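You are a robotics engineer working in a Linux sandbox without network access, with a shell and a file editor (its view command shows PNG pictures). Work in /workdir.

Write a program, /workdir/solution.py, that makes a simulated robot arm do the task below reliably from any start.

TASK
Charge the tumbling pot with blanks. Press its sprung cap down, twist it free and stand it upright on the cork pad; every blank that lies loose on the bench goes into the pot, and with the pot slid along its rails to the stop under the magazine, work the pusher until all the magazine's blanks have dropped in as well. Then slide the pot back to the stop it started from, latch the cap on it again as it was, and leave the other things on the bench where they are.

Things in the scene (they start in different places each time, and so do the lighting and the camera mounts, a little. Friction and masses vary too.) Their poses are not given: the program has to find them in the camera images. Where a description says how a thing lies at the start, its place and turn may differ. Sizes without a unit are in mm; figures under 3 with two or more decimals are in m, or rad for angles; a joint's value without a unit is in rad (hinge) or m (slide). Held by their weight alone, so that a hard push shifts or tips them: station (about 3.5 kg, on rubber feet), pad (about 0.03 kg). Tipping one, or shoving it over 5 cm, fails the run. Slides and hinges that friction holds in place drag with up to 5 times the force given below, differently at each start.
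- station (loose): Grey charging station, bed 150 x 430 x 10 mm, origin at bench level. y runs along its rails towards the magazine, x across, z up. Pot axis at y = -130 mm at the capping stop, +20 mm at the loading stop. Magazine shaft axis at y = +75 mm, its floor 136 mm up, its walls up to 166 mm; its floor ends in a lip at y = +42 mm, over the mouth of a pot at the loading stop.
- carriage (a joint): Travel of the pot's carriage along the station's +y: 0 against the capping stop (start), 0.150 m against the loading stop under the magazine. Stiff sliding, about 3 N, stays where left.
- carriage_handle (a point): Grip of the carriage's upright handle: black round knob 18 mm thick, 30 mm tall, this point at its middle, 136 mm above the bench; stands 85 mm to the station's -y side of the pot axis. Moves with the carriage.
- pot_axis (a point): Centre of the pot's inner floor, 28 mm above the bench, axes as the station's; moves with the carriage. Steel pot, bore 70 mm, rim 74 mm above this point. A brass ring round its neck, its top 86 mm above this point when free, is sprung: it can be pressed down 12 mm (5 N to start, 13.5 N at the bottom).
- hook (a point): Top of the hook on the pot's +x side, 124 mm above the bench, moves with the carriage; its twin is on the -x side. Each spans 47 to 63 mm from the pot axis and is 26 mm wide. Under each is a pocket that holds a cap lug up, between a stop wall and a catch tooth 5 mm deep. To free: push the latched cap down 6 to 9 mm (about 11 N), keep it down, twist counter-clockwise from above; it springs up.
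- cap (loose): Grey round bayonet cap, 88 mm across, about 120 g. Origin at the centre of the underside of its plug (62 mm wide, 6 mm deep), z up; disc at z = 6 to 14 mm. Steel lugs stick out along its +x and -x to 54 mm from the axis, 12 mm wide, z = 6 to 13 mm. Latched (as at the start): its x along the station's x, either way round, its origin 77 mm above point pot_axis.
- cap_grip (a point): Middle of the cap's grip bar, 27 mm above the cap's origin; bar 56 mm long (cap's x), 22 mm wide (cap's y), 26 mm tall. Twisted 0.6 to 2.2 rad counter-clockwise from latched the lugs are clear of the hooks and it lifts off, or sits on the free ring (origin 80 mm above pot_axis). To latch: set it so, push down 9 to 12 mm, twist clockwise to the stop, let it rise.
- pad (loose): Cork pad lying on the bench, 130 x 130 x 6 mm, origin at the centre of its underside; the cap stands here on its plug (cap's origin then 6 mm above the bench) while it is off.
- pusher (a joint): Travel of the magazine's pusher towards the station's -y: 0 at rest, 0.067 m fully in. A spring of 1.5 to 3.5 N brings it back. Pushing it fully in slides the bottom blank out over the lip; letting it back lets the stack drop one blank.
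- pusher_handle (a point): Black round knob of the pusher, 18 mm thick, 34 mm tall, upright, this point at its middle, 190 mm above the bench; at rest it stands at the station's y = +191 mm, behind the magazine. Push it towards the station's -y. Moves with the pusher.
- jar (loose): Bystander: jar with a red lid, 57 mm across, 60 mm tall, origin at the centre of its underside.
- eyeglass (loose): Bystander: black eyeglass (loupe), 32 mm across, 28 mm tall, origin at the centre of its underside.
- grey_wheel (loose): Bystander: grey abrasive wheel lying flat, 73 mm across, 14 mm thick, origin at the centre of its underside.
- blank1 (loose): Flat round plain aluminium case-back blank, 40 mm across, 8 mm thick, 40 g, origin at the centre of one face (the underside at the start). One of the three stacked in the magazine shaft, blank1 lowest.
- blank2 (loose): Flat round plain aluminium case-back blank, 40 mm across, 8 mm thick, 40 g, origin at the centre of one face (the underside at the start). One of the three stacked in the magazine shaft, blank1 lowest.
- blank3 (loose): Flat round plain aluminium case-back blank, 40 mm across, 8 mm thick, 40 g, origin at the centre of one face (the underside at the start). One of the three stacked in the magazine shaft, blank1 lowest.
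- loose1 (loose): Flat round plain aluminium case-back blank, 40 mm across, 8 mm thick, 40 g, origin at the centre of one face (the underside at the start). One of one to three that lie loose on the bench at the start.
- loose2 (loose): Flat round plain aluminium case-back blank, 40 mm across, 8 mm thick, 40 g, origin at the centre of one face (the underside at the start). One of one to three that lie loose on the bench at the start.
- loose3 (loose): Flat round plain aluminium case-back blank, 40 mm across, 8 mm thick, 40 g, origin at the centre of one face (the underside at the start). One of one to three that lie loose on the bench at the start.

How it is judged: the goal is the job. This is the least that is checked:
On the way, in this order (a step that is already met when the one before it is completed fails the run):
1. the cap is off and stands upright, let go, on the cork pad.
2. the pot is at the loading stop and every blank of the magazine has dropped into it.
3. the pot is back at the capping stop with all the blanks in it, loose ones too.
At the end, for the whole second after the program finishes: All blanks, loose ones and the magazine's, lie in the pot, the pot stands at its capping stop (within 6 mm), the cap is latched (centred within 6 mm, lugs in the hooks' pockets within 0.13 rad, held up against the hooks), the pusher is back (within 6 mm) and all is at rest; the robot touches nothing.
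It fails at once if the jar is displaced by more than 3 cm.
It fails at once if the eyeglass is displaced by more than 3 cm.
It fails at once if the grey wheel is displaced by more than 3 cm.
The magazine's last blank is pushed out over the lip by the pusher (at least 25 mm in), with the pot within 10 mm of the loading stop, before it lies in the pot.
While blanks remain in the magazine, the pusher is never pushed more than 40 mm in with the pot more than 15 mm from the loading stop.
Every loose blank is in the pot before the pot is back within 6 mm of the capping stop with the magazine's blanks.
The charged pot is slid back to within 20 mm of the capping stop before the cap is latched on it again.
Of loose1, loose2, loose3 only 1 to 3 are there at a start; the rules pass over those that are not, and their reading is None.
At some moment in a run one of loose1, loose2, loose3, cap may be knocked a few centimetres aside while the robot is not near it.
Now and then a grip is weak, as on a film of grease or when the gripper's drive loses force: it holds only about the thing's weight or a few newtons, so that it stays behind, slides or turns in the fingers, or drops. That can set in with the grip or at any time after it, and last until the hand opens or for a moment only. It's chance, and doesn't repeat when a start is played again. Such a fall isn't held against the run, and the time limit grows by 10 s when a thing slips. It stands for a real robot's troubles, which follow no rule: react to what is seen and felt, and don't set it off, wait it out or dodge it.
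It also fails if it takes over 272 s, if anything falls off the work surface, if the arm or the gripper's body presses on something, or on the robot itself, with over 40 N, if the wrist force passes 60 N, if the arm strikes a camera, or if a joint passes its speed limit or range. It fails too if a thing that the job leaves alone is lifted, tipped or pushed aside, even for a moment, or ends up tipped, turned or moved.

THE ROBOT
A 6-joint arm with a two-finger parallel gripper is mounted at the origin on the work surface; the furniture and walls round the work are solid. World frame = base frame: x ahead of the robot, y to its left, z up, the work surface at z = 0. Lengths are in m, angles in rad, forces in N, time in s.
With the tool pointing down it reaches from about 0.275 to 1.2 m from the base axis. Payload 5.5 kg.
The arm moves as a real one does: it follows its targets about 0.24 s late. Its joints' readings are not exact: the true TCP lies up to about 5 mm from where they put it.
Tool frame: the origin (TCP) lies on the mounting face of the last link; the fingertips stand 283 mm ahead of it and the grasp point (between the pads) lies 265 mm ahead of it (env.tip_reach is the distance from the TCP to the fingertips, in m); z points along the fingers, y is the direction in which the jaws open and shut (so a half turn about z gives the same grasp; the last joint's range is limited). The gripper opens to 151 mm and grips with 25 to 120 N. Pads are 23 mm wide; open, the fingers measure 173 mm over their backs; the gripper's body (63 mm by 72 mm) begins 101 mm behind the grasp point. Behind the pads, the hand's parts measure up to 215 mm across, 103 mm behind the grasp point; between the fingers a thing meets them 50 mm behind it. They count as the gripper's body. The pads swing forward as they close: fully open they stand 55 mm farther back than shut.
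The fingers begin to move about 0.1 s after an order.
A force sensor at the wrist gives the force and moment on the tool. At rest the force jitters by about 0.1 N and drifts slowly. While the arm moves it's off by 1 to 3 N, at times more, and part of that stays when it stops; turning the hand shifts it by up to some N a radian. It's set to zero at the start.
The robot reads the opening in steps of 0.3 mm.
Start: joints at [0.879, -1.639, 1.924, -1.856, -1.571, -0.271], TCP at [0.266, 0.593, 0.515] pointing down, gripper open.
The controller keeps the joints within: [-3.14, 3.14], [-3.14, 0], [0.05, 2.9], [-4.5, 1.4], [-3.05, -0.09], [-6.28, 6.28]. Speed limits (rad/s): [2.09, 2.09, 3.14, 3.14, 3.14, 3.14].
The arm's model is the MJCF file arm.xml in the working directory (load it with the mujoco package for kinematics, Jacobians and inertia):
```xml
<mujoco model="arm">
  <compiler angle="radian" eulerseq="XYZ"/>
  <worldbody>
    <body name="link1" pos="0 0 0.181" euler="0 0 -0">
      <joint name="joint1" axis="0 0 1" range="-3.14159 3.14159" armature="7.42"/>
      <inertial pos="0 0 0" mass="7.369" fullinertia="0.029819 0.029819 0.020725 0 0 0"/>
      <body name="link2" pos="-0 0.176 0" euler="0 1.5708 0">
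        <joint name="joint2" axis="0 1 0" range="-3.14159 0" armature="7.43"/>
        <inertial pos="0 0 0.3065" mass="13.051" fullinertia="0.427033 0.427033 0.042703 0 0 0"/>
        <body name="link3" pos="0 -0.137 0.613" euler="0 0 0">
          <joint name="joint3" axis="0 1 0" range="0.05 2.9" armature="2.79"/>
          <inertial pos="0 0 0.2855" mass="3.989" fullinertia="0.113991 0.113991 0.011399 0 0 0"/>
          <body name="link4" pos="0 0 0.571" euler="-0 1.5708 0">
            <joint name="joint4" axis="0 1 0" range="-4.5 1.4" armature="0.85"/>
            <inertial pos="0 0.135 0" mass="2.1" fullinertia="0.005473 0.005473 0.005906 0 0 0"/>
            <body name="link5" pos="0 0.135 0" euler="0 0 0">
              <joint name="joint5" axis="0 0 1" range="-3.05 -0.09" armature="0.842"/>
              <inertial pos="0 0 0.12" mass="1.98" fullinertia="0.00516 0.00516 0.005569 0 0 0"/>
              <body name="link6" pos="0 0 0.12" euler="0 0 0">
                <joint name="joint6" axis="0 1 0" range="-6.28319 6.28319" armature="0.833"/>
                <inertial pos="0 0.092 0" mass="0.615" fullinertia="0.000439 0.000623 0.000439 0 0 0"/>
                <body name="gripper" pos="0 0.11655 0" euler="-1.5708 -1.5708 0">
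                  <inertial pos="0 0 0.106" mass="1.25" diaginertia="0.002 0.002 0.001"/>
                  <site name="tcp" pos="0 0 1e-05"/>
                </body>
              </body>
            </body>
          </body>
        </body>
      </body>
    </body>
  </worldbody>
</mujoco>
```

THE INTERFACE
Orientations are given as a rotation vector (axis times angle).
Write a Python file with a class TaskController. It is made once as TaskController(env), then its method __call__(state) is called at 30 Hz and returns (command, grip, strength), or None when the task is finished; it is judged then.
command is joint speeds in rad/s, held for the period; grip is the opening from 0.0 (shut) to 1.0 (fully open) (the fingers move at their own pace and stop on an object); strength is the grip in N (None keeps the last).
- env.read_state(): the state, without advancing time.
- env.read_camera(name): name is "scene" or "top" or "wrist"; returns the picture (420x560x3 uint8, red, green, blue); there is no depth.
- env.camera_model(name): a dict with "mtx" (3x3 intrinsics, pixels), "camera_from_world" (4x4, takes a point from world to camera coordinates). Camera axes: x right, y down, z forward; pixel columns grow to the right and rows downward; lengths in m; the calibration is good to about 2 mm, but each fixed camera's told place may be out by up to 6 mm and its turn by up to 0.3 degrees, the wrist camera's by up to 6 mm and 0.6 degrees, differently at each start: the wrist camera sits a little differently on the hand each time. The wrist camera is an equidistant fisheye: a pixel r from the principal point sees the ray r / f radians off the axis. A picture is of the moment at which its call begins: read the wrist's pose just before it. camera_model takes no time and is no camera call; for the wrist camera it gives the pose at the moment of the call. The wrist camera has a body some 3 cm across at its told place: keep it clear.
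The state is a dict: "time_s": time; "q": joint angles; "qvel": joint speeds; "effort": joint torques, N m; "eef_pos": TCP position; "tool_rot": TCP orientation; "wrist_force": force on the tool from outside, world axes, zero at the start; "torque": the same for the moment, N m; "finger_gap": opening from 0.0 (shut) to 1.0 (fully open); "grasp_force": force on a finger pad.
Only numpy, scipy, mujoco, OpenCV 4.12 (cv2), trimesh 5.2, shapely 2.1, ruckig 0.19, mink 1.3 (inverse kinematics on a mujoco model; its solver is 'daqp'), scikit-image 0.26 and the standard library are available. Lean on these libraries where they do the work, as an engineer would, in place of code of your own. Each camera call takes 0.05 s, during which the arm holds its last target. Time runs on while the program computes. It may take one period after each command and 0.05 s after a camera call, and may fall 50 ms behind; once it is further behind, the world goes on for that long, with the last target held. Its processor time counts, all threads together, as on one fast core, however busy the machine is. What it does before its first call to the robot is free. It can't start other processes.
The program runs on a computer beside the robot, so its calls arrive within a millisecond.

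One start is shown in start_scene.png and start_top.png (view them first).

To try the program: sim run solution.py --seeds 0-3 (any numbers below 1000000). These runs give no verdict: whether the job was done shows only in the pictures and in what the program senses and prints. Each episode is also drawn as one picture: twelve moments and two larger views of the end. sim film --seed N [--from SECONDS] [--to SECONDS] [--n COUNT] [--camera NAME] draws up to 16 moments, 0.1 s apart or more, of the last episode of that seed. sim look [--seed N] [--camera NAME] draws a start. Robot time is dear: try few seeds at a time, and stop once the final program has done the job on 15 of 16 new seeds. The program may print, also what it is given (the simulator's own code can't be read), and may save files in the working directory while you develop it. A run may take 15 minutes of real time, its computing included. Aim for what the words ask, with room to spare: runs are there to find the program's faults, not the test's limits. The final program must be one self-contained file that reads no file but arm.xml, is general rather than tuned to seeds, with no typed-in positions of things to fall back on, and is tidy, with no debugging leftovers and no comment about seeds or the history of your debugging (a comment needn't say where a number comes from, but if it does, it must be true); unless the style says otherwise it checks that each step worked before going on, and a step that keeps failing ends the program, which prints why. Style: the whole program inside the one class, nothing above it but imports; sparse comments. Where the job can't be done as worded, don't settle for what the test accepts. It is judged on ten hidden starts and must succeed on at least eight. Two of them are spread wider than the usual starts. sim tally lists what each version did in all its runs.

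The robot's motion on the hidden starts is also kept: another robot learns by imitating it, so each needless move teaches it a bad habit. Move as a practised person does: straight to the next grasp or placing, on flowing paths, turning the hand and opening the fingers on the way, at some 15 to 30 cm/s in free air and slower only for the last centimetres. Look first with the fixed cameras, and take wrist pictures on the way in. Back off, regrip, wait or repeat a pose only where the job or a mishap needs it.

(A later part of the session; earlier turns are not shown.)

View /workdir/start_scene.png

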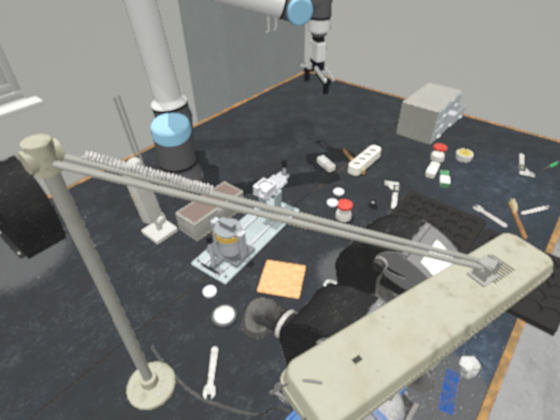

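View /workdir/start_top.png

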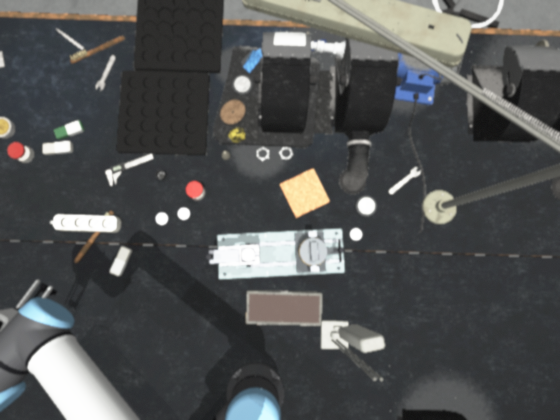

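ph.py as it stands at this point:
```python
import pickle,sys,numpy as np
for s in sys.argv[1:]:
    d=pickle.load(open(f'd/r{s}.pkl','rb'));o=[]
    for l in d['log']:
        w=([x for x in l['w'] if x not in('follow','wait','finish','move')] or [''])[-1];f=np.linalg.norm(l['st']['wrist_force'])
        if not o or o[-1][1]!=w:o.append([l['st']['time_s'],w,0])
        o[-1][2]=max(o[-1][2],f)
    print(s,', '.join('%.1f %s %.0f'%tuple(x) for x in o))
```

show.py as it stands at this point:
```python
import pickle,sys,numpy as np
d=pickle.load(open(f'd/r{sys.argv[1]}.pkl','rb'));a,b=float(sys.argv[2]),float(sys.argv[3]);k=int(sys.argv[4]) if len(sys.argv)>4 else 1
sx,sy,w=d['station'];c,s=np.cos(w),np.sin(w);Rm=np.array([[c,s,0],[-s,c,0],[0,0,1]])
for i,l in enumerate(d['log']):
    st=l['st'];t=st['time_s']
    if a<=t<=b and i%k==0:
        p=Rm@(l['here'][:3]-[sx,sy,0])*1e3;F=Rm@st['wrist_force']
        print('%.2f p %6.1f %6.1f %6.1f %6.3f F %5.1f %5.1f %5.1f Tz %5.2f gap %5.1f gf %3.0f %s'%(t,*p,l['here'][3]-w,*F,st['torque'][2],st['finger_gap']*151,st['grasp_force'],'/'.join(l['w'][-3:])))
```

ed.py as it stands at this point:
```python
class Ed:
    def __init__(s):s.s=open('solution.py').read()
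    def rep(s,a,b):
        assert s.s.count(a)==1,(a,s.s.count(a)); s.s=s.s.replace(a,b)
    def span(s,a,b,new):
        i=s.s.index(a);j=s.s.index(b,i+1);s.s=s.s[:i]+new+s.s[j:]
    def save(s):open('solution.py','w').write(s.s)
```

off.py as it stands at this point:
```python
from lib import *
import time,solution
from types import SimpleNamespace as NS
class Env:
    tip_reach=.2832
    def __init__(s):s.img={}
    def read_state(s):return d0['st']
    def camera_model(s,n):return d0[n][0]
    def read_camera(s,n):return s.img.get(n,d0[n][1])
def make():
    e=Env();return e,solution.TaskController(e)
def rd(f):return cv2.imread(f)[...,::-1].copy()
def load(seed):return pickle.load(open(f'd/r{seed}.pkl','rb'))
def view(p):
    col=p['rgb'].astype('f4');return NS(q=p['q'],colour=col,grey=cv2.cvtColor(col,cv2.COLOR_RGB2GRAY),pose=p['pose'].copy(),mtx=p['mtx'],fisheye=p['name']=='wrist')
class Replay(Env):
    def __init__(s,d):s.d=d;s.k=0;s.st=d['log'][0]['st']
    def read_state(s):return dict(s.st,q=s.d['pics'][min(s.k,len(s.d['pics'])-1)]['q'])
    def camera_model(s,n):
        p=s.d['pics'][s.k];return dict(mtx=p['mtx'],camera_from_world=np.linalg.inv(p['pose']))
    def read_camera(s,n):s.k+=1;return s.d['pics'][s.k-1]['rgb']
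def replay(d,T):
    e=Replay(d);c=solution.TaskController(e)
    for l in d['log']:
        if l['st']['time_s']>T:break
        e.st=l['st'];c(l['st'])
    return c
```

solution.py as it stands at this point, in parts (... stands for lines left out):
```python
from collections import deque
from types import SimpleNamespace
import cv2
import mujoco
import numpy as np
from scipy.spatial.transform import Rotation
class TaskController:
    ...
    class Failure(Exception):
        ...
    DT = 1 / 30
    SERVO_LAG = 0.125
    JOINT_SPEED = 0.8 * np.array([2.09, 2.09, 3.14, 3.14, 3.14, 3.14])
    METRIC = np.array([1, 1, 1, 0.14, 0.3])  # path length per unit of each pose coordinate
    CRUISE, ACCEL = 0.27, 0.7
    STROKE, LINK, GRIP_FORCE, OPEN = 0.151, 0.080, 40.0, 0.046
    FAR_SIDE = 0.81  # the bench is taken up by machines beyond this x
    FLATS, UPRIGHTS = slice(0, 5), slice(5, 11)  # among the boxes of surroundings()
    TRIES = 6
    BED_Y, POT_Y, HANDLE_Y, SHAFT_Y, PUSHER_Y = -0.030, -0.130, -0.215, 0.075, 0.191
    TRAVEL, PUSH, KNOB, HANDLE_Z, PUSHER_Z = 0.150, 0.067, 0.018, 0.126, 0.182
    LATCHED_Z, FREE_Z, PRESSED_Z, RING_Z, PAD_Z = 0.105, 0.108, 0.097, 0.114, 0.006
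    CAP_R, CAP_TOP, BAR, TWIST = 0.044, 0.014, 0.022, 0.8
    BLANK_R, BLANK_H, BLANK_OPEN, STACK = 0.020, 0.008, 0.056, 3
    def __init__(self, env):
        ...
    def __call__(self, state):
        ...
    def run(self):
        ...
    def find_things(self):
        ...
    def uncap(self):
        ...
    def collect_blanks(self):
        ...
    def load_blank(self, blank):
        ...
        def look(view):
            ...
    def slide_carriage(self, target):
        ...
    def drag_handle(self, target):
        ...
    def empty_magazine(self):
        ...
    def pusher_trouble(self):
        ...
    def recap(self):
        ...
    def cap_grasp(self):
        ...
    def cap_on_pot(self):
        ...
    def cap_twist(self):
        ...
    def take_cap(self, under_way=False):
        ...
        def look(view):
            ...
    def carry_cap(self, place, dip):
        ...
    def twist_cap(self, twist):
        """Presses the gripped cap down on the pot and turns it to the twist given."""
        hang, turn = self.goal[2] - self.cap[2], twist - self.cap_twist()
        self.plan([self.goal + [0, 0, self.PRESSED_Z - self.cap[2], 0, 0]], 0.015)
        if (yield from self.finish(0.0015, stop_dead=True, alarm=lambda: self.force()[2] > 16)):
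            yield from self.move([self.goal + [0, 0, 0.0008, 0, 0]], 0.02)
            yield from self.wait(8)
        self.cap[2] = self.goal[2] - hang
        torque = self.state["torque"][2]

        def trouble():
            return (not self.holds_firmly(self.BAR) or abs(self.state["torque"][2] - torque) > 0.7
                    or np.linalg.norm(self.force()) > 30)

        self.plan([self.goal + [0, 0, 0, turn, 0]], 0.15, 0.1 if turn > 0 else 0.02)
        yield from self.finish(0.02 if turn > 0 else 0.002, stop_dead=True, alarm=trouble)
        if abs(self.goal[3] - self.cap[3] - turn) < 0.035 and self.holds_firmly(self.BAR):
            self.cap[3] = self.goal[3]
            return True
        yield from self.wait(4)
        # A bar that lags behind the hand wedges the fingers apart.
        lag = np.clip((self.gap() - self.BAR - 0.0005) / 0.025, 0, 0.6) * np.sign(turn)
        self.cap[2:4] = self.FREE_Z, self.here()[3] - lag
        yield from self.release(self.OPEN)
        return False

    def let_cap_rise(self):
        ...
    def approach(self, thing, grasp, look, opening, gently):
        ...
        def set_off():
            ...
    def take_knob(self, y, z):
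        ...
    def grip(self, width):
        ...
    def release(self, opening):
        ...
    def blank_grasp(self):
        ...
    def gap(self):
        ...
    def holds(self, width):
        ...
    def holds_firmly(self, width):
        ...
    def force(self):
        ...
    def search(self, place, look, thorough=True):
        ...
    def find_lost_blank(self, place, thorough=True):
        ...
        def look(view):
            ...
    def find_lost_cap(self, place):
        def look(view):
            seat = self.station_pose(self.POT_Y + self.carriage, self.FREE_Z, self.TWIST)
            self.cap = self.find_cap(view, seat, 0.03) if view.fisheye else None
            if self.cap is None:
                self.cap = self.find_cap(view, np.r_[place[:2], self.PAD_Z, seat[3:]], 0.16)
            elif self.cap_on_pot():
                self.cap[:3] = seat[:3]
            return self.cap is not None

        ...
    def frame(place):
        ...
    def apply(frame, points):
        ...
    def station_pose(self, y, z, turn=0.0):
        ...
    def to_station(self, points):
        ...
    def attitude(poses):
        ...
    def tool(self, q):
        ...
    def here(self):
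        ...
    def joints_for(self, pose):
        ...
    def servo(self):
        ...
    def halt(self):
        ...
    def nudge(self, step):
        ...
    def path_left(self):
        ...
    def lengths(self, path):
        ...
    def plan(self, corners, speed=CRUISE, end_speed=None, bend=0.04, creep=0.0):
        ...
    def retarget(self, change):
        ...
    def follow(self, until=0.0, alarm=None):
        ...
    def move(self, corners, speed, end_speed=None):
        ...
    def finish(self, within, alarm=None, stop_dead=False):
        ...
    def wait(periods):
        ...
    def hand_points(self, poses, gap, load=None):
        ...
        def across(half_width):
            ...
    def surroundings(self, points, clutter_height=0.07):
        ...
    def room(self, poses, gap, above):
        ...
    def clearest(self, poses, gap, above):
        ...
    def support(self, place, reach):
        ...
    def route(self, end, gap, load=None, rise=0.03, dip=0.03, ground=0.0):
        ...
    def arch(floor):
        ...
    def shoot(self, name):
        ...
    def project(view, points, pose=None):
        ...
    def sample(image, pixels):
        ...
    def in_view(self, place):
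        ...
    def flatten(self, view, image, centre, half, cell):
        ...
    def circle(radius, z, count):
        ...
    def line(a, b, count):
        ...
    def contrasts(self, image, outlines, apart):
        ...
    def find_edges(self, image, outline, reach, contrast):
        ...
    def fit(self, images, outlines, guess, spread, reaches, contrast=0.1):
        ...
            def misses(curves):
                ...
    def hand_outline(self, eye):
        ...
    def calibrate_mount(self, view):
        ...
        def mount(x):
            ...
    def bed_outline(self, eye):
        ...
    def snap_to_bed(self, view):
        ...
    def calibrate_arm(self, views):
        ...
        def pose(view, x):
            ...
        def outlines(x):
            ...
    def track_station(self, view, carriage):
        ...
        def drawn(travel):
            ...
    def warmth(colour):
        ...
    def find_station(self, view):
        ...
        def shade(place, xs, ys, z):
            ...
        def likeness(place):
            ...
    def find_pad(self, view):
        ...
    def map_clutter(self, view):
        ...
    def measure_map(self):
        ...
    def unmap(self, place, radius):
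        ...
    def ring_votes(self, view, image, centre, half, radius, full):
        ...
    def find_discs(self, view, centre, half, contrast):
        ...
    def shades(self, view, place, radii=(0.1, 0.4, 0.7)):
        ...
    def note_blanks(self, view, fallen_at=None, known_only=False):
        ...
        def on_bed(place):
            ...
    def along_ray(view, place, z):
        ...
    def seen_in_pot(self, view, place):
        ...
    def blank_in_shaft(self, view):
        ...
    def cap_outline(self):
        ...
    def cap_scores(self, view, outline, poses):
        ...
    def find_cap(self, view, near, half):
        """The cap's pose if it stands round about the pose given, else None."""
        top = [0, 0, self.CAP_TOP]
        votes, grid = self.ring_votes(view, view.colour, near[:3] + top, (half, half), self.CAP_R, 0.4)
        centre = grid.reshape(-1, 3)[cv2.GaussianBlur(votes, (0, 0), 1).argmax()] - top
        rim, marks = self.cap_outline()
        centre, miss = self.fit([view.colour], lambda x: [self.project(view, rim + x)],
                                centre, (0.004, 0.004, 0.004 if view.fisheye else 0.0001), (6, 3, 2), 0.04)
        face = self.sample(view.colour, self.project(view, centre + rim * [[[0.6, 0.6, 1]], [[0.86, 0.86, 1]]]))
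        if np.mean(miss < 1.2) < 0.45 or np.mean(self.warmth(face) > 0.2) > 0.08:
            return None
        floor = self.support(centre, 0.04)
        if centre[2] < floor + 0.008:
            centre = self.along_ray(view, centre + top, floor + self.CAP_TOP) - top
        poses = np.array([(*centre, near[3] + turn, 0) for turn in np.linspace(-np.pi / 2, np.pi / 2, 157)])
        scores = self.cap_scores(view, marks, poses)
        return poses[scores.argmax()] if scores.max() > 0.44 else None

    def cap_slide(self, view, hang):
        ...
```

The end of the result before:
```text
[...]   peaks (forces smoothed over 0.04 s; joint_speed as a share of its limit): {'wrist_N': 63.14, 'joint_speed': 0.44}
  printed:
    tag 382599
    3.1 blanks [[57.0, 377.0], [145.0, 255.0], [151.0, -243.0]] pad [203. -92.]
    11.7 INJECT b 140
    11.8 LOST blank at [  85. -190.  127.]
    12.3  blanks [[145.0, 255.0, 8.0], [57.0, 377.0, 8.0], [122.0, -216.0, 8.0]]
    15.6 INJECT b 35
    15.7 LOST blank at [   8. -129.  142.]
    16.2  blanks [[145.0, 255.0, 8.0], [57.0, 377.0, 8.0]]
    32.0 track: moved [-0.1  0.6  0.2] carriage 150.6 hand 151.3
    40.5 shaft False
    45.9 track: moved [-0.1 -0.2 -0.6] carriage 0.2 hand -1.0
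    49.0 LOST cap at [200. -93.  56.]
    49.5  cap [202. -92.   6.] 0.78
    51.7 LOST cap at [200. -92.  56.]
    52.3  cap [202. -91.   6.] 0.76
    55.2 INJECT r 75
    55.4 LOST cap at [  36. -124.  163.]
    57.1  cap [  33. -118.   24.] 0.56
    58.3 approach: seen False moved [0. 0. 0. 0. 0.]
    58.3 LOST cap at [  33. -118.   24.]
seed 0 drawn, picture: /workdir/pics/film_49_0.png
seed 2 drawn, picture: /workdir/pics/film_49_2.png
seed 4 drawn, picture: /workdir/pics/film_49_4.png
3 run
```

```bash
cd /workdir && ls -la d/r4.pkl d/run_* 2>/dev/null; sim film --seed 4 --from 47.5 --to 58.3 --n 16 --camera wrist; python ph.py 0 2 4
```

```text
-rw-r--r-- 1 agent agent 24709053 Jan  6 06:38 d/r4.pkl
picture: /workdir/pics/part_2_4.png
0 0.0 find_things 5, 3.1 grip 6, 4.4 twist_cap 12, 6.1 carry_cap 11, 6.6 search 4, 8.5 approach 4, 9.5 grip 18, 11.5 carry_cap 9, 13.5 release 18, 13.7 approach 3, 15.6 grip 26, 16.6 load_blank 5, 16.8 search 3, 17.3 approach 3, 17.9 grip 26, 18.9 load_blank 5, 20.0 search 4, 20.5 grip 14, 22.1 drag_handle 24, 23.4 slide_carriage 16, 23.6 approach 4, 24.8 grip 27, 26.8 load_blank 21, 28.5 release 4, 28.6 approach 7, 30.8 grip 27, 31.8 load_blank 6, 34.3 release 4, 34.4 approach 7, 36.8 grip 26, 37.8 load_blank 7, 40.5 release 4, 40.7 grip 19, 42.4 drag_handle 23, 43.5 slide_carriage 15, 43.6 grip 13, 45.9 empty_magazine 8, 53.1 release 6, 53.3 grip 20, 55.6 drag_handle 27, 57.4 slide_carriage 20, 57.5 approach 5, 59.3 grip 28, 60.3 carry_cap 4, 61.6 search 2, 62.1 approach 3, 63.1 grip 16, 65.1 carry_cap 7, 67.0 twist_cap 12, 68.8 release 5, 69.0 grip 4, 69.9 twist_cap 12, 71.6 let_cap_rise 12, 72.1 release 20, 72.3 grip 8, 73.0 twist_cap 35, 74.0 let_cap_rise 11, 74.6 release 17, 74.8  4
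2 0.0 find_things 3, 3.2 grip 6, 4.5 twist_cap 11, 6.0 release 10, 6.2 grip 9, 7.0 twist_cap 29, 8.6 carry_cap 10, 10.8 release 2, 11.0 approach 4, 12.8 grip 24, 13.8 load_blank 4, 15.9 release 1, 16.0 approach 4, 18.3 grip 28, 19.3 load_blank 7, 19.6 search 3, 20.1 approach 3, 20.8 grip 29, 21.8 load_blank 7, 24.4 release 2, 24.5 approach 4, 27.1 grip 29, 28.0 load_blank 6, 30.9 release 2, 31.0 grip 19, 32.7 drag_handle 22, 34.5 slide_carriage 15, 34.7 grip 14, 37.0 empty_magazine 11, 44.2 release 6, 44.4 grip 17, 46.7 drag_handle 26, 48.5 slide_carriage 19, 48.6 approach 4, 50.3 grip 27, 51.3 carry_cap 4, 53.5 twist_cap 12, 55.5 release 9, 55.6 grip 9, 56.5 twist_cap 30, 58.1 let_cap_rise 10, 58.8 release 12, 59.0  3
4 0.0 find_things 3, 3.1 grip 6, 4.5 twist_cap 11, 6.0 carry_cap 11, 8.1 release 2, 8.3 approach 4, 9.8 grip 26, 10.8 load_blank 5, 11.7 search 4, 12.2 approach 5, 13.3 grip 28, 14.3 load_blank 6, 15.7 search 3, 16.2 approach 5, 18.3 grip 25, 19.2 load_blank 5, 21.8 release 2, 21.9 approach 4, 24.5 grip 26, 25.4 load_blank 5, 28.2 release 2, 28.4 grip 19, 30.1 drag_handle 23, 31.9 slide_carriage 15, 32.0 grip 15, 34.4 empty_magazine 11, 40.2 release 7, 40.4 grip 17, 42.7 drag_handle 29, 44.4 slide_carriage 25, 44.6 approach 3, 46.1 grip 27, 47.1 carry_cap 5, 48.5 search 3, 50.2 approach 2, 51.1 grip 34, 53.3 carry_cap 27, 54.4 twist_cap 26, 56.0 release 6, 56.2 grip 9, 57.0 twist_cap 48, 57.7 release 12, 58.0 grip 9, 58.6 twist_cap 50, 59.3 release 12, 59.5 grip 9, 60.2 twist_cap 41, 60.9 release 12, 61.1 grip 9, 61.8 twist_cap 53, 62.6 release 16, 62.8  1
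```

View /workdir/pics/part_2_4.png

```bash
cd /workdir && python show.py 0 64.6 74.8 3
```

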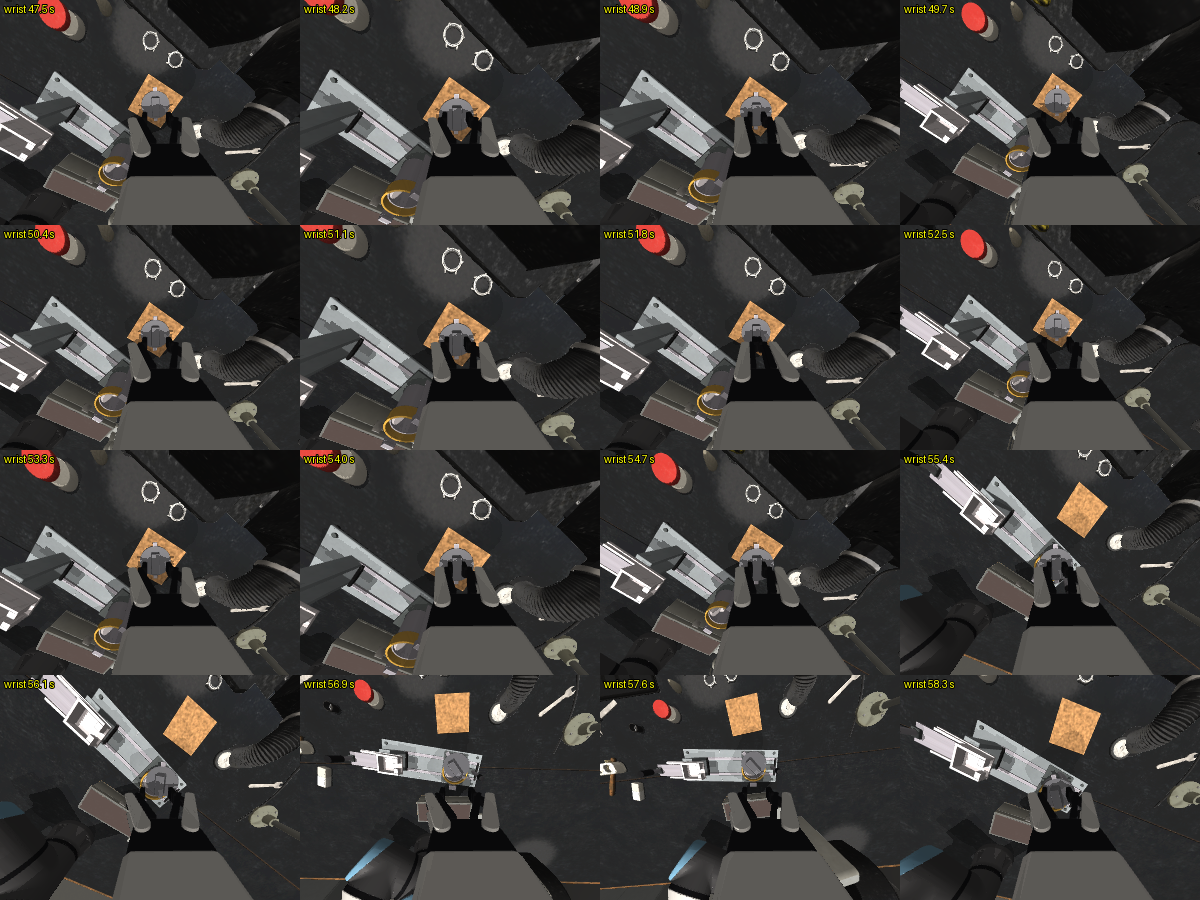

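```text
64.65 p  104.8  -28.4   29.4  0.679 F   1.2  -0.2   0.5 Tz -0.01 gap  45.9 gf   0 grip/grip/finish
64.75 p  104.8  -28.4   27.1  0.679 F   1.5   0.0   0.2 Tz -0.02 gap  45.9 gf   0 grip/grip/finish
64.85 p  104.7  -28.4   25.5  0.679 F   1.6  -0.2  -0.0 Tz -0.01 gap  45.9 gf   0 take_cap/grip/grip
64.95 p  104.7  -28.4   25.0  0.679 F   1.3  -0.2   0.1 Tz -0.02 gap  37.1 gf   0 take_cap/grip/grip
65.05 p  104.9  -28.4   25.0  0.679 F  -1.6   1.2  16.3 Tz  0.03 gap  21.4 gf  28 take_cap/grip/grip
65.15 p  105.4  -28.5   25.5  0.679 F   1.6  -0.1   6.7 Tz -0.03 gap  20.3 gf  39 recap/carry_cap/follow
65.25 p  105.4  -28.5   25.6  0.679 F   2.2  -0.2   5.1 Tz -0.03 gap  20.3 gf  39 recap/carry_cap/follow
65.35 p  104.8  -28.4   26.8  0.679 F   1.4  -0.4  -1.8 Tz -0.01 gap  20.3 gf  39 recap/carry_cap/follow
65.45 p  104.3  -28.3   34.4  0.679 F   1.6  -0.2  -3.5 Tz -0.01 gap  20.3 gf  39 recap/carry_cap/follow
65.55 p  104.6  -28.4   52.1  0.679 F   2.5  -1.5  -1.1 Tz -0.01 gap  20.3 gf  39 recap/carry_cap/follow
65.65 p  105.4  -28.6   76.9  0.679 F   1.3  -0.8  -1.0 Tz -0.01 gap  20.3 gf  39 recap/carry_cap/follow
65.75 p  105.6  -29.2  103.8  0.680 F   2.1  -0.2   0.1 Tz -0.01 gap  20.3 gf  39 recap/carry_cap/follow
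65.85 p  102.0  -33.1  128.5  0.685 F   3.8   1.8   1.0 Tz -0.01 gap  20.3 gf  39 recap/carry_cap/follow
65.95 p   90.8  -44.2  146.4  0.698 F   2.2   1.3   0.8 Tz -0.01 gap  20.3 gf  39 recap/carry_cap/follow
66.05 p   73.7  -60.9  156.2  0.717 F   3.2  -0.9   0.6 Tz -0.01 gap  20.3 gf  39 recap/carry_cap/follow
66.15 p   54.7  -79.2  160.3  0.738 F   1.0  -0.5  -1.3 Tz -0.01 gap  20.3 gf  39 recap/carry_cap/follow
66.30 p   27.7 -104.9  162.2  0.768 F  -0.2  -1.3  -2.2 Tz -0.01 gap  20.3 gf  39 recap/carry_cap/follow
66.40 p   14.4 -117.3  162.6  0.783 F  -0.0   0.7  -1.9 Tz -0.00 gap  20.3 gf  39 recap/carry_cap/follow
66.50 p    5.0 -126.1  162.2  0.794 F   0.0  -1.0  -1.2 Tz  0.00 gap  20.3 gf  39 recap/carry_cap/follow
66.60 p    1.0 -129.6  159.8  0.800 F   0.7  -0.8  -0.6 Tz -0.01 gap  20.3 gf  39 recap/carry_cap/finish
66.70 p    0.8 -129.5  155.4  0.801 F   1.7  -1.0   0.2 Tz -0.00 gap  20.3 gf  39 recap/carry_cap/finish
66.80 p    1.3 -129.0  149.6  0.801 F   1.4  -0.0  -1.8 Tz -0.01 gap  20.3 gf  39 recap/carry_cap/finish
66.90 p    1.4 -128.6  144.8  0.800 F   1.2   0.3  -1.1 Tz -0.01 gap  20.3 gf  39 recap/carry_cap/finish
67.00 p    1.5 -128.4  142.1  0.800 F   1.4   0.2  -1.4 Tz -0.01 gap  20.3 gf  39 recap/carry_cap/finish
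67.10 p    1.6 -128.3  141.0  0.800 F   1.4  -0.0  -1.2 Tz -0.01 gap  20.3 gf  39 twist_cap/twist_cap/finish
67.20 p    1.7 -128.3  140.7  0.800 F   1.2  -0.0  -0.7 Tz -0.01 gap  20.3 gf  39 twist_cap/twist_cap/finish
67.30 p    1.8 -128.3  140.3  0.800 F   1.1  -0.3  -0.5 Tz -0.01 gap  20.3 gf  39 twist_cap/twist_cap/finish
67.40 p    1.8 -128.3  139.2  0.800 F   1.3  -0.2  -0.7 Tz -0.01 gap  20.3 gf  39 twist_cap/twist_cap/finish
67.50 p    1.8 -128.3  137.8  0.800 F   0.9  -0.1  -0.8 Tz -0.00 gap  20.3 gf  39 twist_cap/twist_cap/finish
67.60 p    1.8 -128.3  136.3  0.800 F   1.0  -0.1  -0.7 Tz -0.01 gap  20.3 gf  39 twist_cap/twist_cap/finish
67.70 p    1.8 -128.3  134.8  0.800 F   1.1  -0.5  -0.8 Tz -0.01 gap  20.3 gf  39 twist_cap/twist_cap/finish
67.80 p    1.9 -128.3  133.4  0.800 F   0.5  -0.3   3.6 Tz  0.00 gap  20.3 gf  39 twist_cap/twist_cap/finish
67.90 p    2.0 -128.4  132.1  0.800 F   0.2  -0.2   4.4 Tz -0.00 gap  20.3 gf  39 twist_cap/twist_cap/finish
68.00 p    2.1 -128.4  131.0  0.800 F  -0.3  -0.4   5.2 Tz -0.00 gap  20.3 gf  39 twist_cap/twist_cap/finish
68.10 p    2.1 -128.5  130.5  0.799 F  -0.5  -0.1   5.4 Tz  0.01 gap  20.3 gf  39 twist_cap/twist_cap/finish
68.20 p    2.1 -128.4  130.4  0.787 F  -0.3   0.6   5.6 Tz  0.05 gap  20.3 gf  39 twist_cap/twist_cap/finish
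68.30 p    2.2 -128.4  130.4  0.738 F   0.1   0.6   4.8 Tz  0.05 gap  20.3 gf  39 twist_cap/twist_cap/finish
68.40 p    2.3 -128.4  130.4  0.650 F   1.1   0.5   4.8 Tz  0.05 gap  20.3 gf  39 twist_cap/twist_cap/finish
68.50 p    2.3 -128.4  130.5  0.546 F   2.1   1.3   5.9 Tz  0.04 gap  20.3 gf  39 twist_cap/twist_cap/finish
68.60 p    2.3 -128.4  130.5  0.439 F   2.3  -0.2   4.9 Tz  0.04 gap  20.3 gf  39 twist_cap/twist_cap/finish
68.70 p    2.4 -128.9  130.7  0.331 F   1.0  -3.3   5.6 Tz  1.34 gap  20.0 gf  46 twist_cap/twist_cap/wait
68.80 p    2.2 -128.7  130.6  0.239 F   1.0  -3.4   5.4 Tz  2.85 gap  20.0 gf  74 twist_cap/twist_cap/wait
68.90 p    2.2 -128.7  130.6  0.243 F   0.4  -2.9   2.2 Tz  2.46 gap  20.0 gf  70 twist_cap/twist_cap/release
69.00 p    2.3 -128.7  130.5  0.279 F   1.9  -0.6   0.1 Tz -0.02 gap  29.1 gf   0 twist_cap/twist_cap/release
69.10 p    2.4 -128.8  130.6  0.305 F   1.9  -1.1   0.4 Tz -0.02 gap  44.9 gf   0 grip/grip/finish
69.20 p    2.4 -128.8  130.5  0.317 F   2.2  -1.2   0.2 Tz -0.01 gap  45.9 gf   0 grip/grip/finish
69.30 p    2.1 -129.0  129.6  0.310 F   2.1  -0.9   0.0 Tz -0.02 gap  45.9 gf   0 grip/grip/finish
69.40 p    1.4 -129.4  127.4  0.284 F   1.8  -1.1  -0.0 Tz -0.02 gap  45.9 gf   0 grip/grip/finish
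69.50 p    0.7 -129.7  125.1  0.256 F   2.4  -0.6  -0.6 Tz -0.02 gap  45.9 gf   0 grip/grip/finish
69.60 p    0.2 -129.9  123.7  0.238 F   2.3  -1.1  -0.1 Tz -0.02 gap  45.9 gf   0 take_cap/grip/grip
69.70 p   -0.0 -130.0  123.1  0.230 F   2.4  -1.4  -0.0 Tz -0.02 gap  45.9 gf   0 take_cap/grip/grip
69.80 p   -0.0 -130.0  123.0  0.229 F   2.4  -1.4  -0.2 Tz -0.02 gap  31.5 gf   0 take_cap/grip/grip
69.90 p   -0.0 -129.8  123.0  0.229 F   1.2   1.5   2.8 Tz  0.42 gap  23.1 gf  37 twist_cap/twist_cap/finish
70.00 p   -0.0 -129.8  123.0  0.229 F   1.0   1.5   2.6 Tz  0.41 gap  23.1 gf  37 twist_cap/twist_cap/finish
70.10 p   -0.0 -129.8  122.9  0.229 F   0.1   1.9   4.6 Tz  0.42 gap  23.1 gf  37 twist_cap/twist_cap/finish
70.20 p    0.0 -129.8  122.3  0.229 F  -0.4   2.1   6.1 Tz  0.41 gap  23.1 gf  37 twist_cap/twist_cap/finish
70.30 p    0.1 -129.8  121.1  0.229 F  -0.6   2.0   6.4 Tz  0.38 gap  23.1 gf  37 twist_cap/twist_cap/finish
70.40 p    0.1 -129.8  119.6  0.229 F  -0.8   2.7   7.6 Tz  0.34 gap  23.1 gf  36 twist_cap/twist_cap/finish
70.50 p    0.2 -129.8  118.2  0.229 F  -0.6   3.2   8.5 Tz  0.31 gap  23.1 gf  36 twist_cap/twist_cap/finish
70.60 p    0.3 -129.9  116.7  0.229 F   0.2   2.6   9.3 Tz  0.27 gap  22.8 gf  36 twist_cap/twist_cap/finish
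70.70 p    0.5 -130.1  115.4  0.229 F   0.8   0.2   8.9 Tz  0.02 gap  22.8 gf  35 twist_cap/twist_cap/finish
70.80 p    0.6 -130.2  114.1  0.229 F   0.6  -0.0  10.2 Tz  0.04 gap  22.4 gf  35 twist_cap/twist_cap/finish
70.90 p    0.6 -130.2  113.1  0.229 F   0.9   0.1  10.4 Tz  0.05 gap  22.4 gf  35 twist_cap/twist_cap/finish
71.00 p    0.6 -130.2  112.7  0.229 F   0.2  -0.0  10.7 Tz  0.05 gap  22.4 gf  35 twist_cap/twist_cap/finish
71.10 p    0.7 -130.3  112.7  0.223 F   1.2  -0.4  10.9 Tz  0.07 gap  22.4 gf  36 twist_cap/twist_cap/finish
71.20 p    0.8 -130.3  112.8  0.191 F   1.7  -0.9  10.0 Tz  0.09 gap  22.4 gf  36 twist_cap/twist_cap/finish
71.30 p    0.6 -130.3  112.8  0.128 F  -0.7  -0.7  10.2 Tz  0.14 gap  22.4 gf  37 twist_cap/twist_cap/finish
71.40 p    0.3 -130.2  112.5  0.064 F  -2.8  -0.0  11.6 Tz  0.15 gap  22.4 gf  37 twist_cap/twist_cap/finish
71.50 p    0.2 -130.1  112.4  0.019 F  -3.6  -0.4  11.6 Tz  0.16 gap  22.4 gf  37 twist_cap/twist_cap/finish
71.60 p    0.1 -130.1  112.4 -0.006 F  -4.3  -0.5  11.3 Tz  0.15 gap  22.4 gf  37 twist_cap/twist_cap/finish
71.70 p    0.1 -130.1  112.4 -0.017 F  -4.1  -0.5  11.1 Tz  0.15 gap  22.4 gf  37 let_cap_rise/let_cap_rise/finish
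71.80 p    0.1 -130.1  112.5 -0.020 F  -3.8  -0.8  10.0 Tz  0.13 gap  22.4 gf  37 let_cap_rise/let_cap_rise/finish
71.90 p    0.0 -130.1  113.2 -0.021 F  -3.2  -1.3   9.2 Tz  0.08 gap  22.4 gf  36 let_cap_rise/let_cap_rise/finish
72.00 p   -0.0 -130.1  115.0 -0.020 F  -2.9  -1.5   8.3 Tz  0.06 gap  22.4 gf  36 let_cap_rise/let_cap_rise/finish
72.10 p   -0.6 -129.7  116.5 -0.020 F   5.7  -3.1 -18.8 Tz  0.12 gap  21.7 gf  38 let_cap_rise/let_cap_rise/release
72.20 p   -0.9 -129.6  116.0 -0.020 F   2.0  -1.5  -1.7 Tz -0.03 gap  25.2 gf   0 let_cap_rise/let_cap_rise/release
72.30 p   -0.3 -129.9  116.2 -0.020 F   2.4  -1.8   0.2 Tz -0.03 gap  41.4 gf   0 grip/grip/finish
72.40 p   -0.3 -129.9  116.2 -0.020 F   2.6  -2.1  -0.4 Tz -0.03 gap  45.9 gf   0 grip/grip/finish
72.50 p   -0.3 -129.9  117.0 -0.020 F   2.6  -1.9  -0.3 Tz -0.03 gap  45.9 gf   0 grip/grip/finish
72.60 p   -0.2 -129.9  119.1 -0.020 F   2.4  -2.2   0.1 Tz -0.03 gap  45.9 gf   0 grip/grip/finish
72.70 p   -0.0 -130.0  121.6 -0.020 F   2.0  -2.0   0.7 Tz -0.03 gap  45.9 gf   0 take_cap/grip/grip
72.80 p    0.1 -130.0  122.8 -0.020 F   2.4  -2.3   0.3 Tz -0.03 gap  45.9 gf   0 take_cap/grip/grip
72.90 p    0.0 -130.0  123.1 -0.020 F   2.3  -1.8   0.1 Tz -0.02 gap  31.5 gf   0 take_cap/grip/grip
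73.00 p    0.3 -130.1  123.4 -0.020 F   0.7  -0.9   8.2 Tz -0.02 gap  20.3 gf  39 take_cap/grip/grip
73.10 p    0.4 -130.1  123.5 -0.020 F   0.4  -0.7   8.0 Tz -0.02 gap  20.3 gf  39 twist_cap/twist_cap/finish
73.20 p    0.4 -130.1  123.5 -0.020 F   0.1  -0.6   8.4 Tz -0.02 gap  20.3 gf  39 twist_cap/twist_cap/finish
73.30 p    0.4 -130.2  123.0 -0.020 F  -0.3  -0.6   9.6 Tz -0.02 gap  20.3 gf  39 twist_cap/twist_cap/finish
73.40 p    0.5 -130.2  121.9 -0.020 F  -0.8  -1.2  10.3 Tz -0.01 gap  20.3 gf  39 twist_cap/twist_cap/finish
73.50 p    0.5 -130.2  120.5 -0.020 F  -1.0  -0.6  11.1 Tz -0.01 gap  20.3 gf  39 twist_cap/twist_cap/finish
73.60 p    0.5 -130.2  119.1 -0.020 F  -4.7   0.6  23.3 Tz  0.01 gap  20.3 gf  41 twist_cap/move/follow
73.70 p    0.9 -130.3  119.1 -0.020 F  -4.6   1.1  14.6 Tz  0.17 gap  20.3 gf  39 twist_cap/twist_cap/wait
73.80 p    0.8 -130.3  119.6 -0.020 F  -2.5   0.0  10.7 Tz  0.07 gap  20.3 gf  38 twist_cap/twist_cap/wait
73.90 p    0.8 -130.3  120.0 -0.020 F  -1.9  -0.5  10.4 Tz  0.06 gap  20.3 gf  38 twist_cap/twist_cap/wait
74.00 p    0.8 -130.3  120.3 -0.020 F  -1.9  -0.2  10.1 Tz  0.06 gap  20.3 gf  38 let_cap_rise/let_cap_rise/finish
74.10 p    0.8 -130.3  120.4 -0.020 F  -1.8  -0.4  10.2 Tz  0.06 gap  20.3 gf  38 let_cap_rise/let_cap_rise/finish
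74.20 p    0.7 -130.3  120.9 -0.020 F  -1.7  -0.6   9.5 Tz  0.05 gap  20.3 gf  38 let_cap_rise/let_cap_rise/finish
74.30 p    0.7 -130.3  122.3 -0.020 F  -1.2  -0.6   8.3 Tz  0.04 gap  20.3 gf  38 let_cap_rise/let_cap_rise/finish
74.40 p    0.7 -130.3  124.6 -0.020 F  -1.4  -1.2   7.1 Tz -0.03 gap  20.3 gf  38 let_cap_rise/let_cap_rise/finish
74.50 p    0.7 -130.2  126.7 -0.020 F  -0.8  -0.4   6.1 Tz -0.09 gap  20.3 gf  38 let_cap_rise/let_cap_rise/finish
74.60 p    0.6 -130.2  128.3 -0.020 F   0.1  -0.9   3.7 Tz -0.09 gap  20.3 gf  38 let_cap_rise/let_cap_rise/finish
74.70 p    0.2 -130.0  128.8 -0.020 F   6.9  -3.6 -15.0 Tz -0.05 gap  20.0 gf  40 let_cap_rise/let_cap_rise/release
74.80 p    0.2 -130.0  128.4 -0.020 F   2.0  -1.8  -0.0 Tz -0.03 gap  29.1 gf   0 let_cap_rise/let_cap_rise/release
```

```bash
cd /workdir && cat > e3.py <<'P'
from ed import Ed
e=Ed()
e.span("        hang, turn = self.goal[2]","        torque = self.state","""        for depth in (self.cap[2] - self.PRESSED_Z, 0.012):
            self.plan([self.goal - [0, 0, depth, 0, 0]], 0.015)
            if (yield from self.finish(0.0015, stop_dead=True, alarm=lambda: self.force()[2] > 16)):
                yield from self.move([self.goal + [0, 0, 0.0008, 0, 0]], 0.02)
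                yield from self.wait(8)
                break
            if self.force()[2] > 8:
                break
        self.cap[2] = self.PRESSED_Z
        turn = twist - self.cap_twist()
""")
e.rep("""        floor = self.support(centre, 0.04)
""","""        spread, height = self.surroundings(centre[None, None])
        if np.any(((spread[0, 0] < 0.03) & (height > centre[2] + 0.05))[self.UPRIGHTS]):
            return None
        floor = self.support(centre, 0.04)
""")
e.rep("scores.max() > 0.44 else None","scores.max() > 0.35 else None")
e.rep("self.find_cap(view, seat, 0.03)","self.find_cap(view, seat, 0.04)")
e.save()
P
python e3.py; cat > t12.py <<'P'
from off import *
import sys,glob,re
e,c=make();ims=[]
for s in [0,1,2,3,5,14,18,21,28,42]:
    d=load(s)
    for i,p in enumerate(d['pics']):
        if p['by']!='carry_cap':continue
        v=view(p);c.bias=p['bias'];tool=c.tool(v.q+c.bias);hang=.015
        held=np.r_[tool[:3,3]+(e.tip_reach+hang)*tool[:3,2],np.arctan2(tool[1,0],tool[0,0])]
        o=np.concatenate(c.cap_outline(),1);o=o[:,o[0,:,0]>.005]
        D=np.arange(-.006,.022,.0015);A=np.arange(-.008,.0081,.0005)
        sl=np.array([(*tool[:2,0]*a,-dn,0) for dn in D for a in A]);sc=c.cap_scores(v,o,held+sl).reshape(len(D),len(A))
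        k=np.unravel_index(sc.argmax(),sc.shape)
        print(s,i,'best down %.1f along %.1f'%(D[k[0]]*1e3,A[k[1]]*1e3),' '.join('%.2f'%x for x in sc.max(1)),'| unm %.2f'%sc.ravel()[np.linalg.norm(sl,axis=1)<.0017].max())
        if s in(0,2):
            im=cv2.resize(p['rgb'][120:300,190:370,::-1],None,fx=3,fy=3,interpolation=cv2.INTER_CUBIC)
            r=held+sl[sc.argmax()]
            for u in c.project(v,c.apply(c.frame(r[[0,1,3]]),o[0])+[0,0,r[2]]):cv2.circle(im,tuple(((u-[190,120])*3+1).round().astype(int).tolist()),1,(0,0,255),-1)
            ims.append(im)
cv2.imwrite('m.png',np.hstack(ims))
P
python t12.py; python show.py 2 7.0 11.0 4
```

View /workdir/m.png

```text
0 9 best down -6.0 along 1.0 0.81 0.78 0.76 0.72 0.68 0.66 0.64 0.62 0.60 0.59 0.60 0.62 0.62 0.61 0.59 0.59 0.58 0.57 0.57 | unm 0.72
0 37 best down 18.0 along -2.5 0.59 0.62 0.66 0.70 0.69 0.69 0.71 0.72 0.73 0.76 0.78 0.78 0.78 0.82 0.85 0.89 0.90 0.88 0.86 | unm 0.69
1 8 best down 6.0 along -1.5 0.88 0.93 0.95 0.96 0.97 0.96 0.97 0.97 0.97 0.97 0.96 0.92 0.88 0.84 0.80 0.76 0.73 0.71 0.68 | unm 0.97
1 33 best down 7.5 along -2.0 0.71 0.74 0.77 0.75 0.77 0.78 0.80 0.82 0.83 0.83 0.80 0.80 0.78 0.75 0.71 0.69 0.65 0.62 0.61 | unm 0.77
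2 5 best down 15.0 along -1.5 0.65 0.70 0.71 0.72 0.74 0.77 0.82 0.85 0.85 0.86 0.88 0.90 0.92 0.94 0.96 0.93 0.89 0.86 0.84 | unm 0.77
2 26 best down 6.0 along -2.5 0.87 0.92 0.94 0.94 0.94 0.94 0.95 0.95 0.96 0.95 0.94 0.88 0.82 0.76 0.71 0.67 0.64 0.61 0.61 | unm 0.94
3 8 best down 3.0 along 0.5 0.77 0.81 0.83 0.83 0.83 0.83 0.83 0.80 0.78 0.75 0.72 0.68 0.65 0.63 0.61 0.61 0.59 0.57 0.56 | unm 0.83
3 27 best down -1.5 along 2.5 0.65 0.65 0.66 0.66 0.66 0.66 0.65 0.63 0.57 0.53 0.50 0.47 0.45 0.42 0.41 0.40 0.38 0.37 0.35 | unm 0.62
5 5 best down -0.0 along -0.5 0.94 0.95 0.98 0.98 0.98 0.98 0.97 0.97 0.97 0.96 0.94 0.92 0.89 0.86 0.78 0.75 0.74 0.72 0.72 | unm 0.98
5 21 best down -4.5 along 1.5 0.91 0.97 0.95 0.95 0.94 0.92 0.92 0.91 0.93 0.91 0.90 0.90 0.85 0.85 0.78 0.74 0.74 0.72 0.73 | unm 0.95
14 5 best down 1.5 along 0.0 0.80 0.85 0.89 0.89 0.89 0.89 0.87 0.87 0.86 0.83 0.79 0.78 0.74 0.71 0.69 0.67 0.65 0.62 0.60 | unm 0.89
14 16 best down -0.0 along -0.5 0.76 0.80 0.84 0.86 0.86 0.85 0.85 0.83 0.82 0.79 0.72 0.66 0.62 0.60 0.59 0.58 0.57 0.58 0.57 | unm 0.86
18 5 best down -1.5 along 0.0 0.80 0.83 0.86 0.88 0.88 0.88 0.88 0.88 0.87 0.86 0.84 0.79 0.72 0.68 0.66 0.65 0.63 0.63 0.62 | unm 0.88
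18 23 best down -3.0 along -1.0 0.79 0.80 0.83 0.82 0.80 0.81 0.81 0.80 0.78 0.75 0.72 0.69 0.64 0.59 0.56 0.54 0.53 0.52 0.51 | unm 0.80
21 5 best down 10.5 along -0.5 0.79 0.81 0.79 0.77 0.77 0.80 0.84 0.86 0.87 0.87 0.88 0.88 0.87 0.86 0.84 0.82 0.82 0.80 0.78 | unm 0.78
21 16 best down 4.5 along -1.5 0.76 0.77 0.78 0.81 0.88 0.87 0.88 0.88 0.87 0.87 0.82 0.80 0.76 0.75 0.74 0.71 0.69 0.70 0.68 | unm 0.88
28 5 best down 4.5 along -1.0 0.86 0.91 0.95 0.96 0.96 0.96 0.96 0.96 0.96 0.95 0.93 0.87 0.81 0.77 0.72 0.69 0.68 0.66 0.64 | unm 0.96
28 22 best down 6.0 along -0.5 0.90 0.92 0.92 0.92 0.93 0.94 0.94 0.95 0.95 0.94 0.94 0.90 0.89 0.84 0.80 0.76 0.73 0.72 0.66 | unm 0.94
42 5 best down -1.5 along -0.5 0.89 0.92 0.94 0.95 0.95 0.94 0.94 0.94 0.95 0.91 0.87 0.83 0.79 0.75 0.72 0.69 0.66 0.63 0.61 | unm 0.95
42 19 best down 3.0 along -1.5 0.81 0.80 0.81 0.83 0.83 0.83 0.83 0.83 0.82 0.80 0.80 0.77 0.75 0.72 0.70 0.69 0.65 0.66 0.63 | unm 0.83
7.05 p    0.8 -130.8  123.4  0.271 F  -1.7   0.6   6.6 Tz  0.00 gap  20.0 gf  41 twist_cap/twist_cap/finish
7.18 p    0.8 -130.9  123.4  0.271 F  -2.1   0.7   8.1 Tz -0.00 gap  20.0 gf  41 twist_cap/twist_cap/finish
7.32 p    1.0 -130.9  122.7  0.271 F  -2.7   0.5   9.1 Tz -0.01 gap  20.0 gf  41 twist_cap/twist_cap/finish
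7.45 p    1.0 -131.0  121.0  0.271 F  -2.5   0.8  10.2 Tz -0.00 gap  20.0 gf  41 twist_cap/twist_cap/finish
7.58 p    1.1 -131.0  119.1  0.271 F  -6.9   2.3  24.0 Tz -0.00 gap  20.0 gf  43 twist_cap/move/follow
7.72 p    1.7 -131.3  119.5  0.271 F  -2.1   0.4  10.9 Tz -0.03 gap  20.0 gf  41 twist_cap/twist_cap/wait
7.85 p    1.8 -131.3  120.2  0.271 F  -2.1   0.2  10.4 Tz -0.02 gap  20.0 gf  41 twist_cap/twist_cap/wait
7.98 p    1.8 -131.4  120.6  0.271 F  -1.7   0.2  10.3 Tz -0.02 gap  20.0 gf  41 twist_cap/twist_cap/finish
8.12 p    1.8 -131.4  120.7  0.277 F  -0.9  -0.1  10.7 Tz -0.10 gap  20.0 gf  41 twist_cap/twist_cap/finish
8.25 p    1.9 -131.4  120.8  0.333 F  -0.6  -0.3  10.2 Tz -0.12 gap  20.0 gf  41 twist_cap/twist_cap/finish
8.38 p    1.9 -131.5  120.8  0.455 F  -0.1  -0.5  10.3 Tz -0.10 gap  20.0 gf  41 twist_cap/twist_cap/finish
8.52 p    1.9 -131.5  120.8  0.591 F  -0.4  -1.1  10.4 Tz -0.11 gap  20.0 gf  41 twist_cap/twist_cap/finish
8.65 p    1.9 -131.5  120.8  0.707 F  -0.0  -0.9  10.2 Tz -0.10 gap  20.0 gf  41 uncap/carry_cap/follow
8.78 p    1.8 -131.4  121.1  0.780 F  -0.0  -0.9   9.2 Tz -0.10 gap  20.0 gf  41 uncap/carry_cap/follow
8.92 p    1.6 -131.3  126.5  0.799 F   0.8  -1.2   3.6 Tz -0.04 gap  20.0 gf  41 uncap/carry_cap/follow
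9.05 p    3.3 -130.1  145.6  0.800 F  -2.0  -1.6  -0.9 Tz  0.00 gap  20.0 gf  40 uncap/carry_cap/follow
9.18 p   19.8 -124.1  163.4  0.799 F  -0.9  -0.7  -0.4 Tz -0.01 gap  20.0 gf  40 uncap/carry_cap/follow
9.32 p   49.4 -112.1  165.1  0.799 F  -0.3  -1.0  -0.9 Tz -0.01 gap  20.0 gf  40 uncap/carry_cap/follow
9.45 p   82.3  -98.3  161.6  0.799 F   0.6  -0.1  -0.7 Tz -0.01 gap  20.0 gf  40 uncap/carry_cap/follow
9.58 p  115.3  -84.3  156.3  0.799 F   0.8  -1.2  -2.1 Tz -0.01 gap  20.0 gf  40 uncap/carry_cap/follow
9.72 p  147.9  -70.4  149.1  0.799 F   1.4  -1.0  -0.7 Tz -0.01 gap  20.0 gf  40 uncap/carry_cap/follow
9.85 p  177.0  -58.1  136.6  0.799 F   1.8   0.5   0.2 Tz -0.00 gap  20.0 gf  40 uncap/carry_cap/follow
9.98 p  193.1  -50.9  110.4  0.799 F   0.4  -0.1  -0.3 Tz -0.01 gap  20.0 gf  40 uncap/carry_cap/follow
10.17 p  201.0  -46.7   73.6  0.799 F   0.4  -0.8  -1.7 Tz -0.00 gap  20.0 gf  40 uncap/carry_cap/follow
10.30 p  204.5  -44.8   57.3  0.799 F   0.6  -0.8  -3.2 Tz -0.00 gap  20.0 gf  40 uncap/carry_cap/finish
10.43 p  207.3  -43.2   49.3  0.799 F  -0.1  -0.5  -1.1 Tz -0.01 gap  20.0 gf  40 uncap/carry_cap/finish
10.57 p  208.2  -42.7   42.6  0.799 F  -0.1  -0.3  -2.1 Tz -0.01 gap  20.0 gf  40 uncap/carry_cap/finish
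10.70 p  208.1  -42.6   37.8  0.799 F   0.3   0.5  -1.7 Tz  0.00 gap  20.0 gf  40 uncap/carry_cap/finish
10.83 p  208.1  -42.7   35.9  0.799 F  -0.1  -0.7  -1.5 Tz -0.01 gap  20.0 gf  40 uncap/release
10.97 p  208.2  -42.7   35.8  0.799 F  -0.0  -0.4   0.1 Tz -0.01 gap  34.0 gf   0 uncap/release
```

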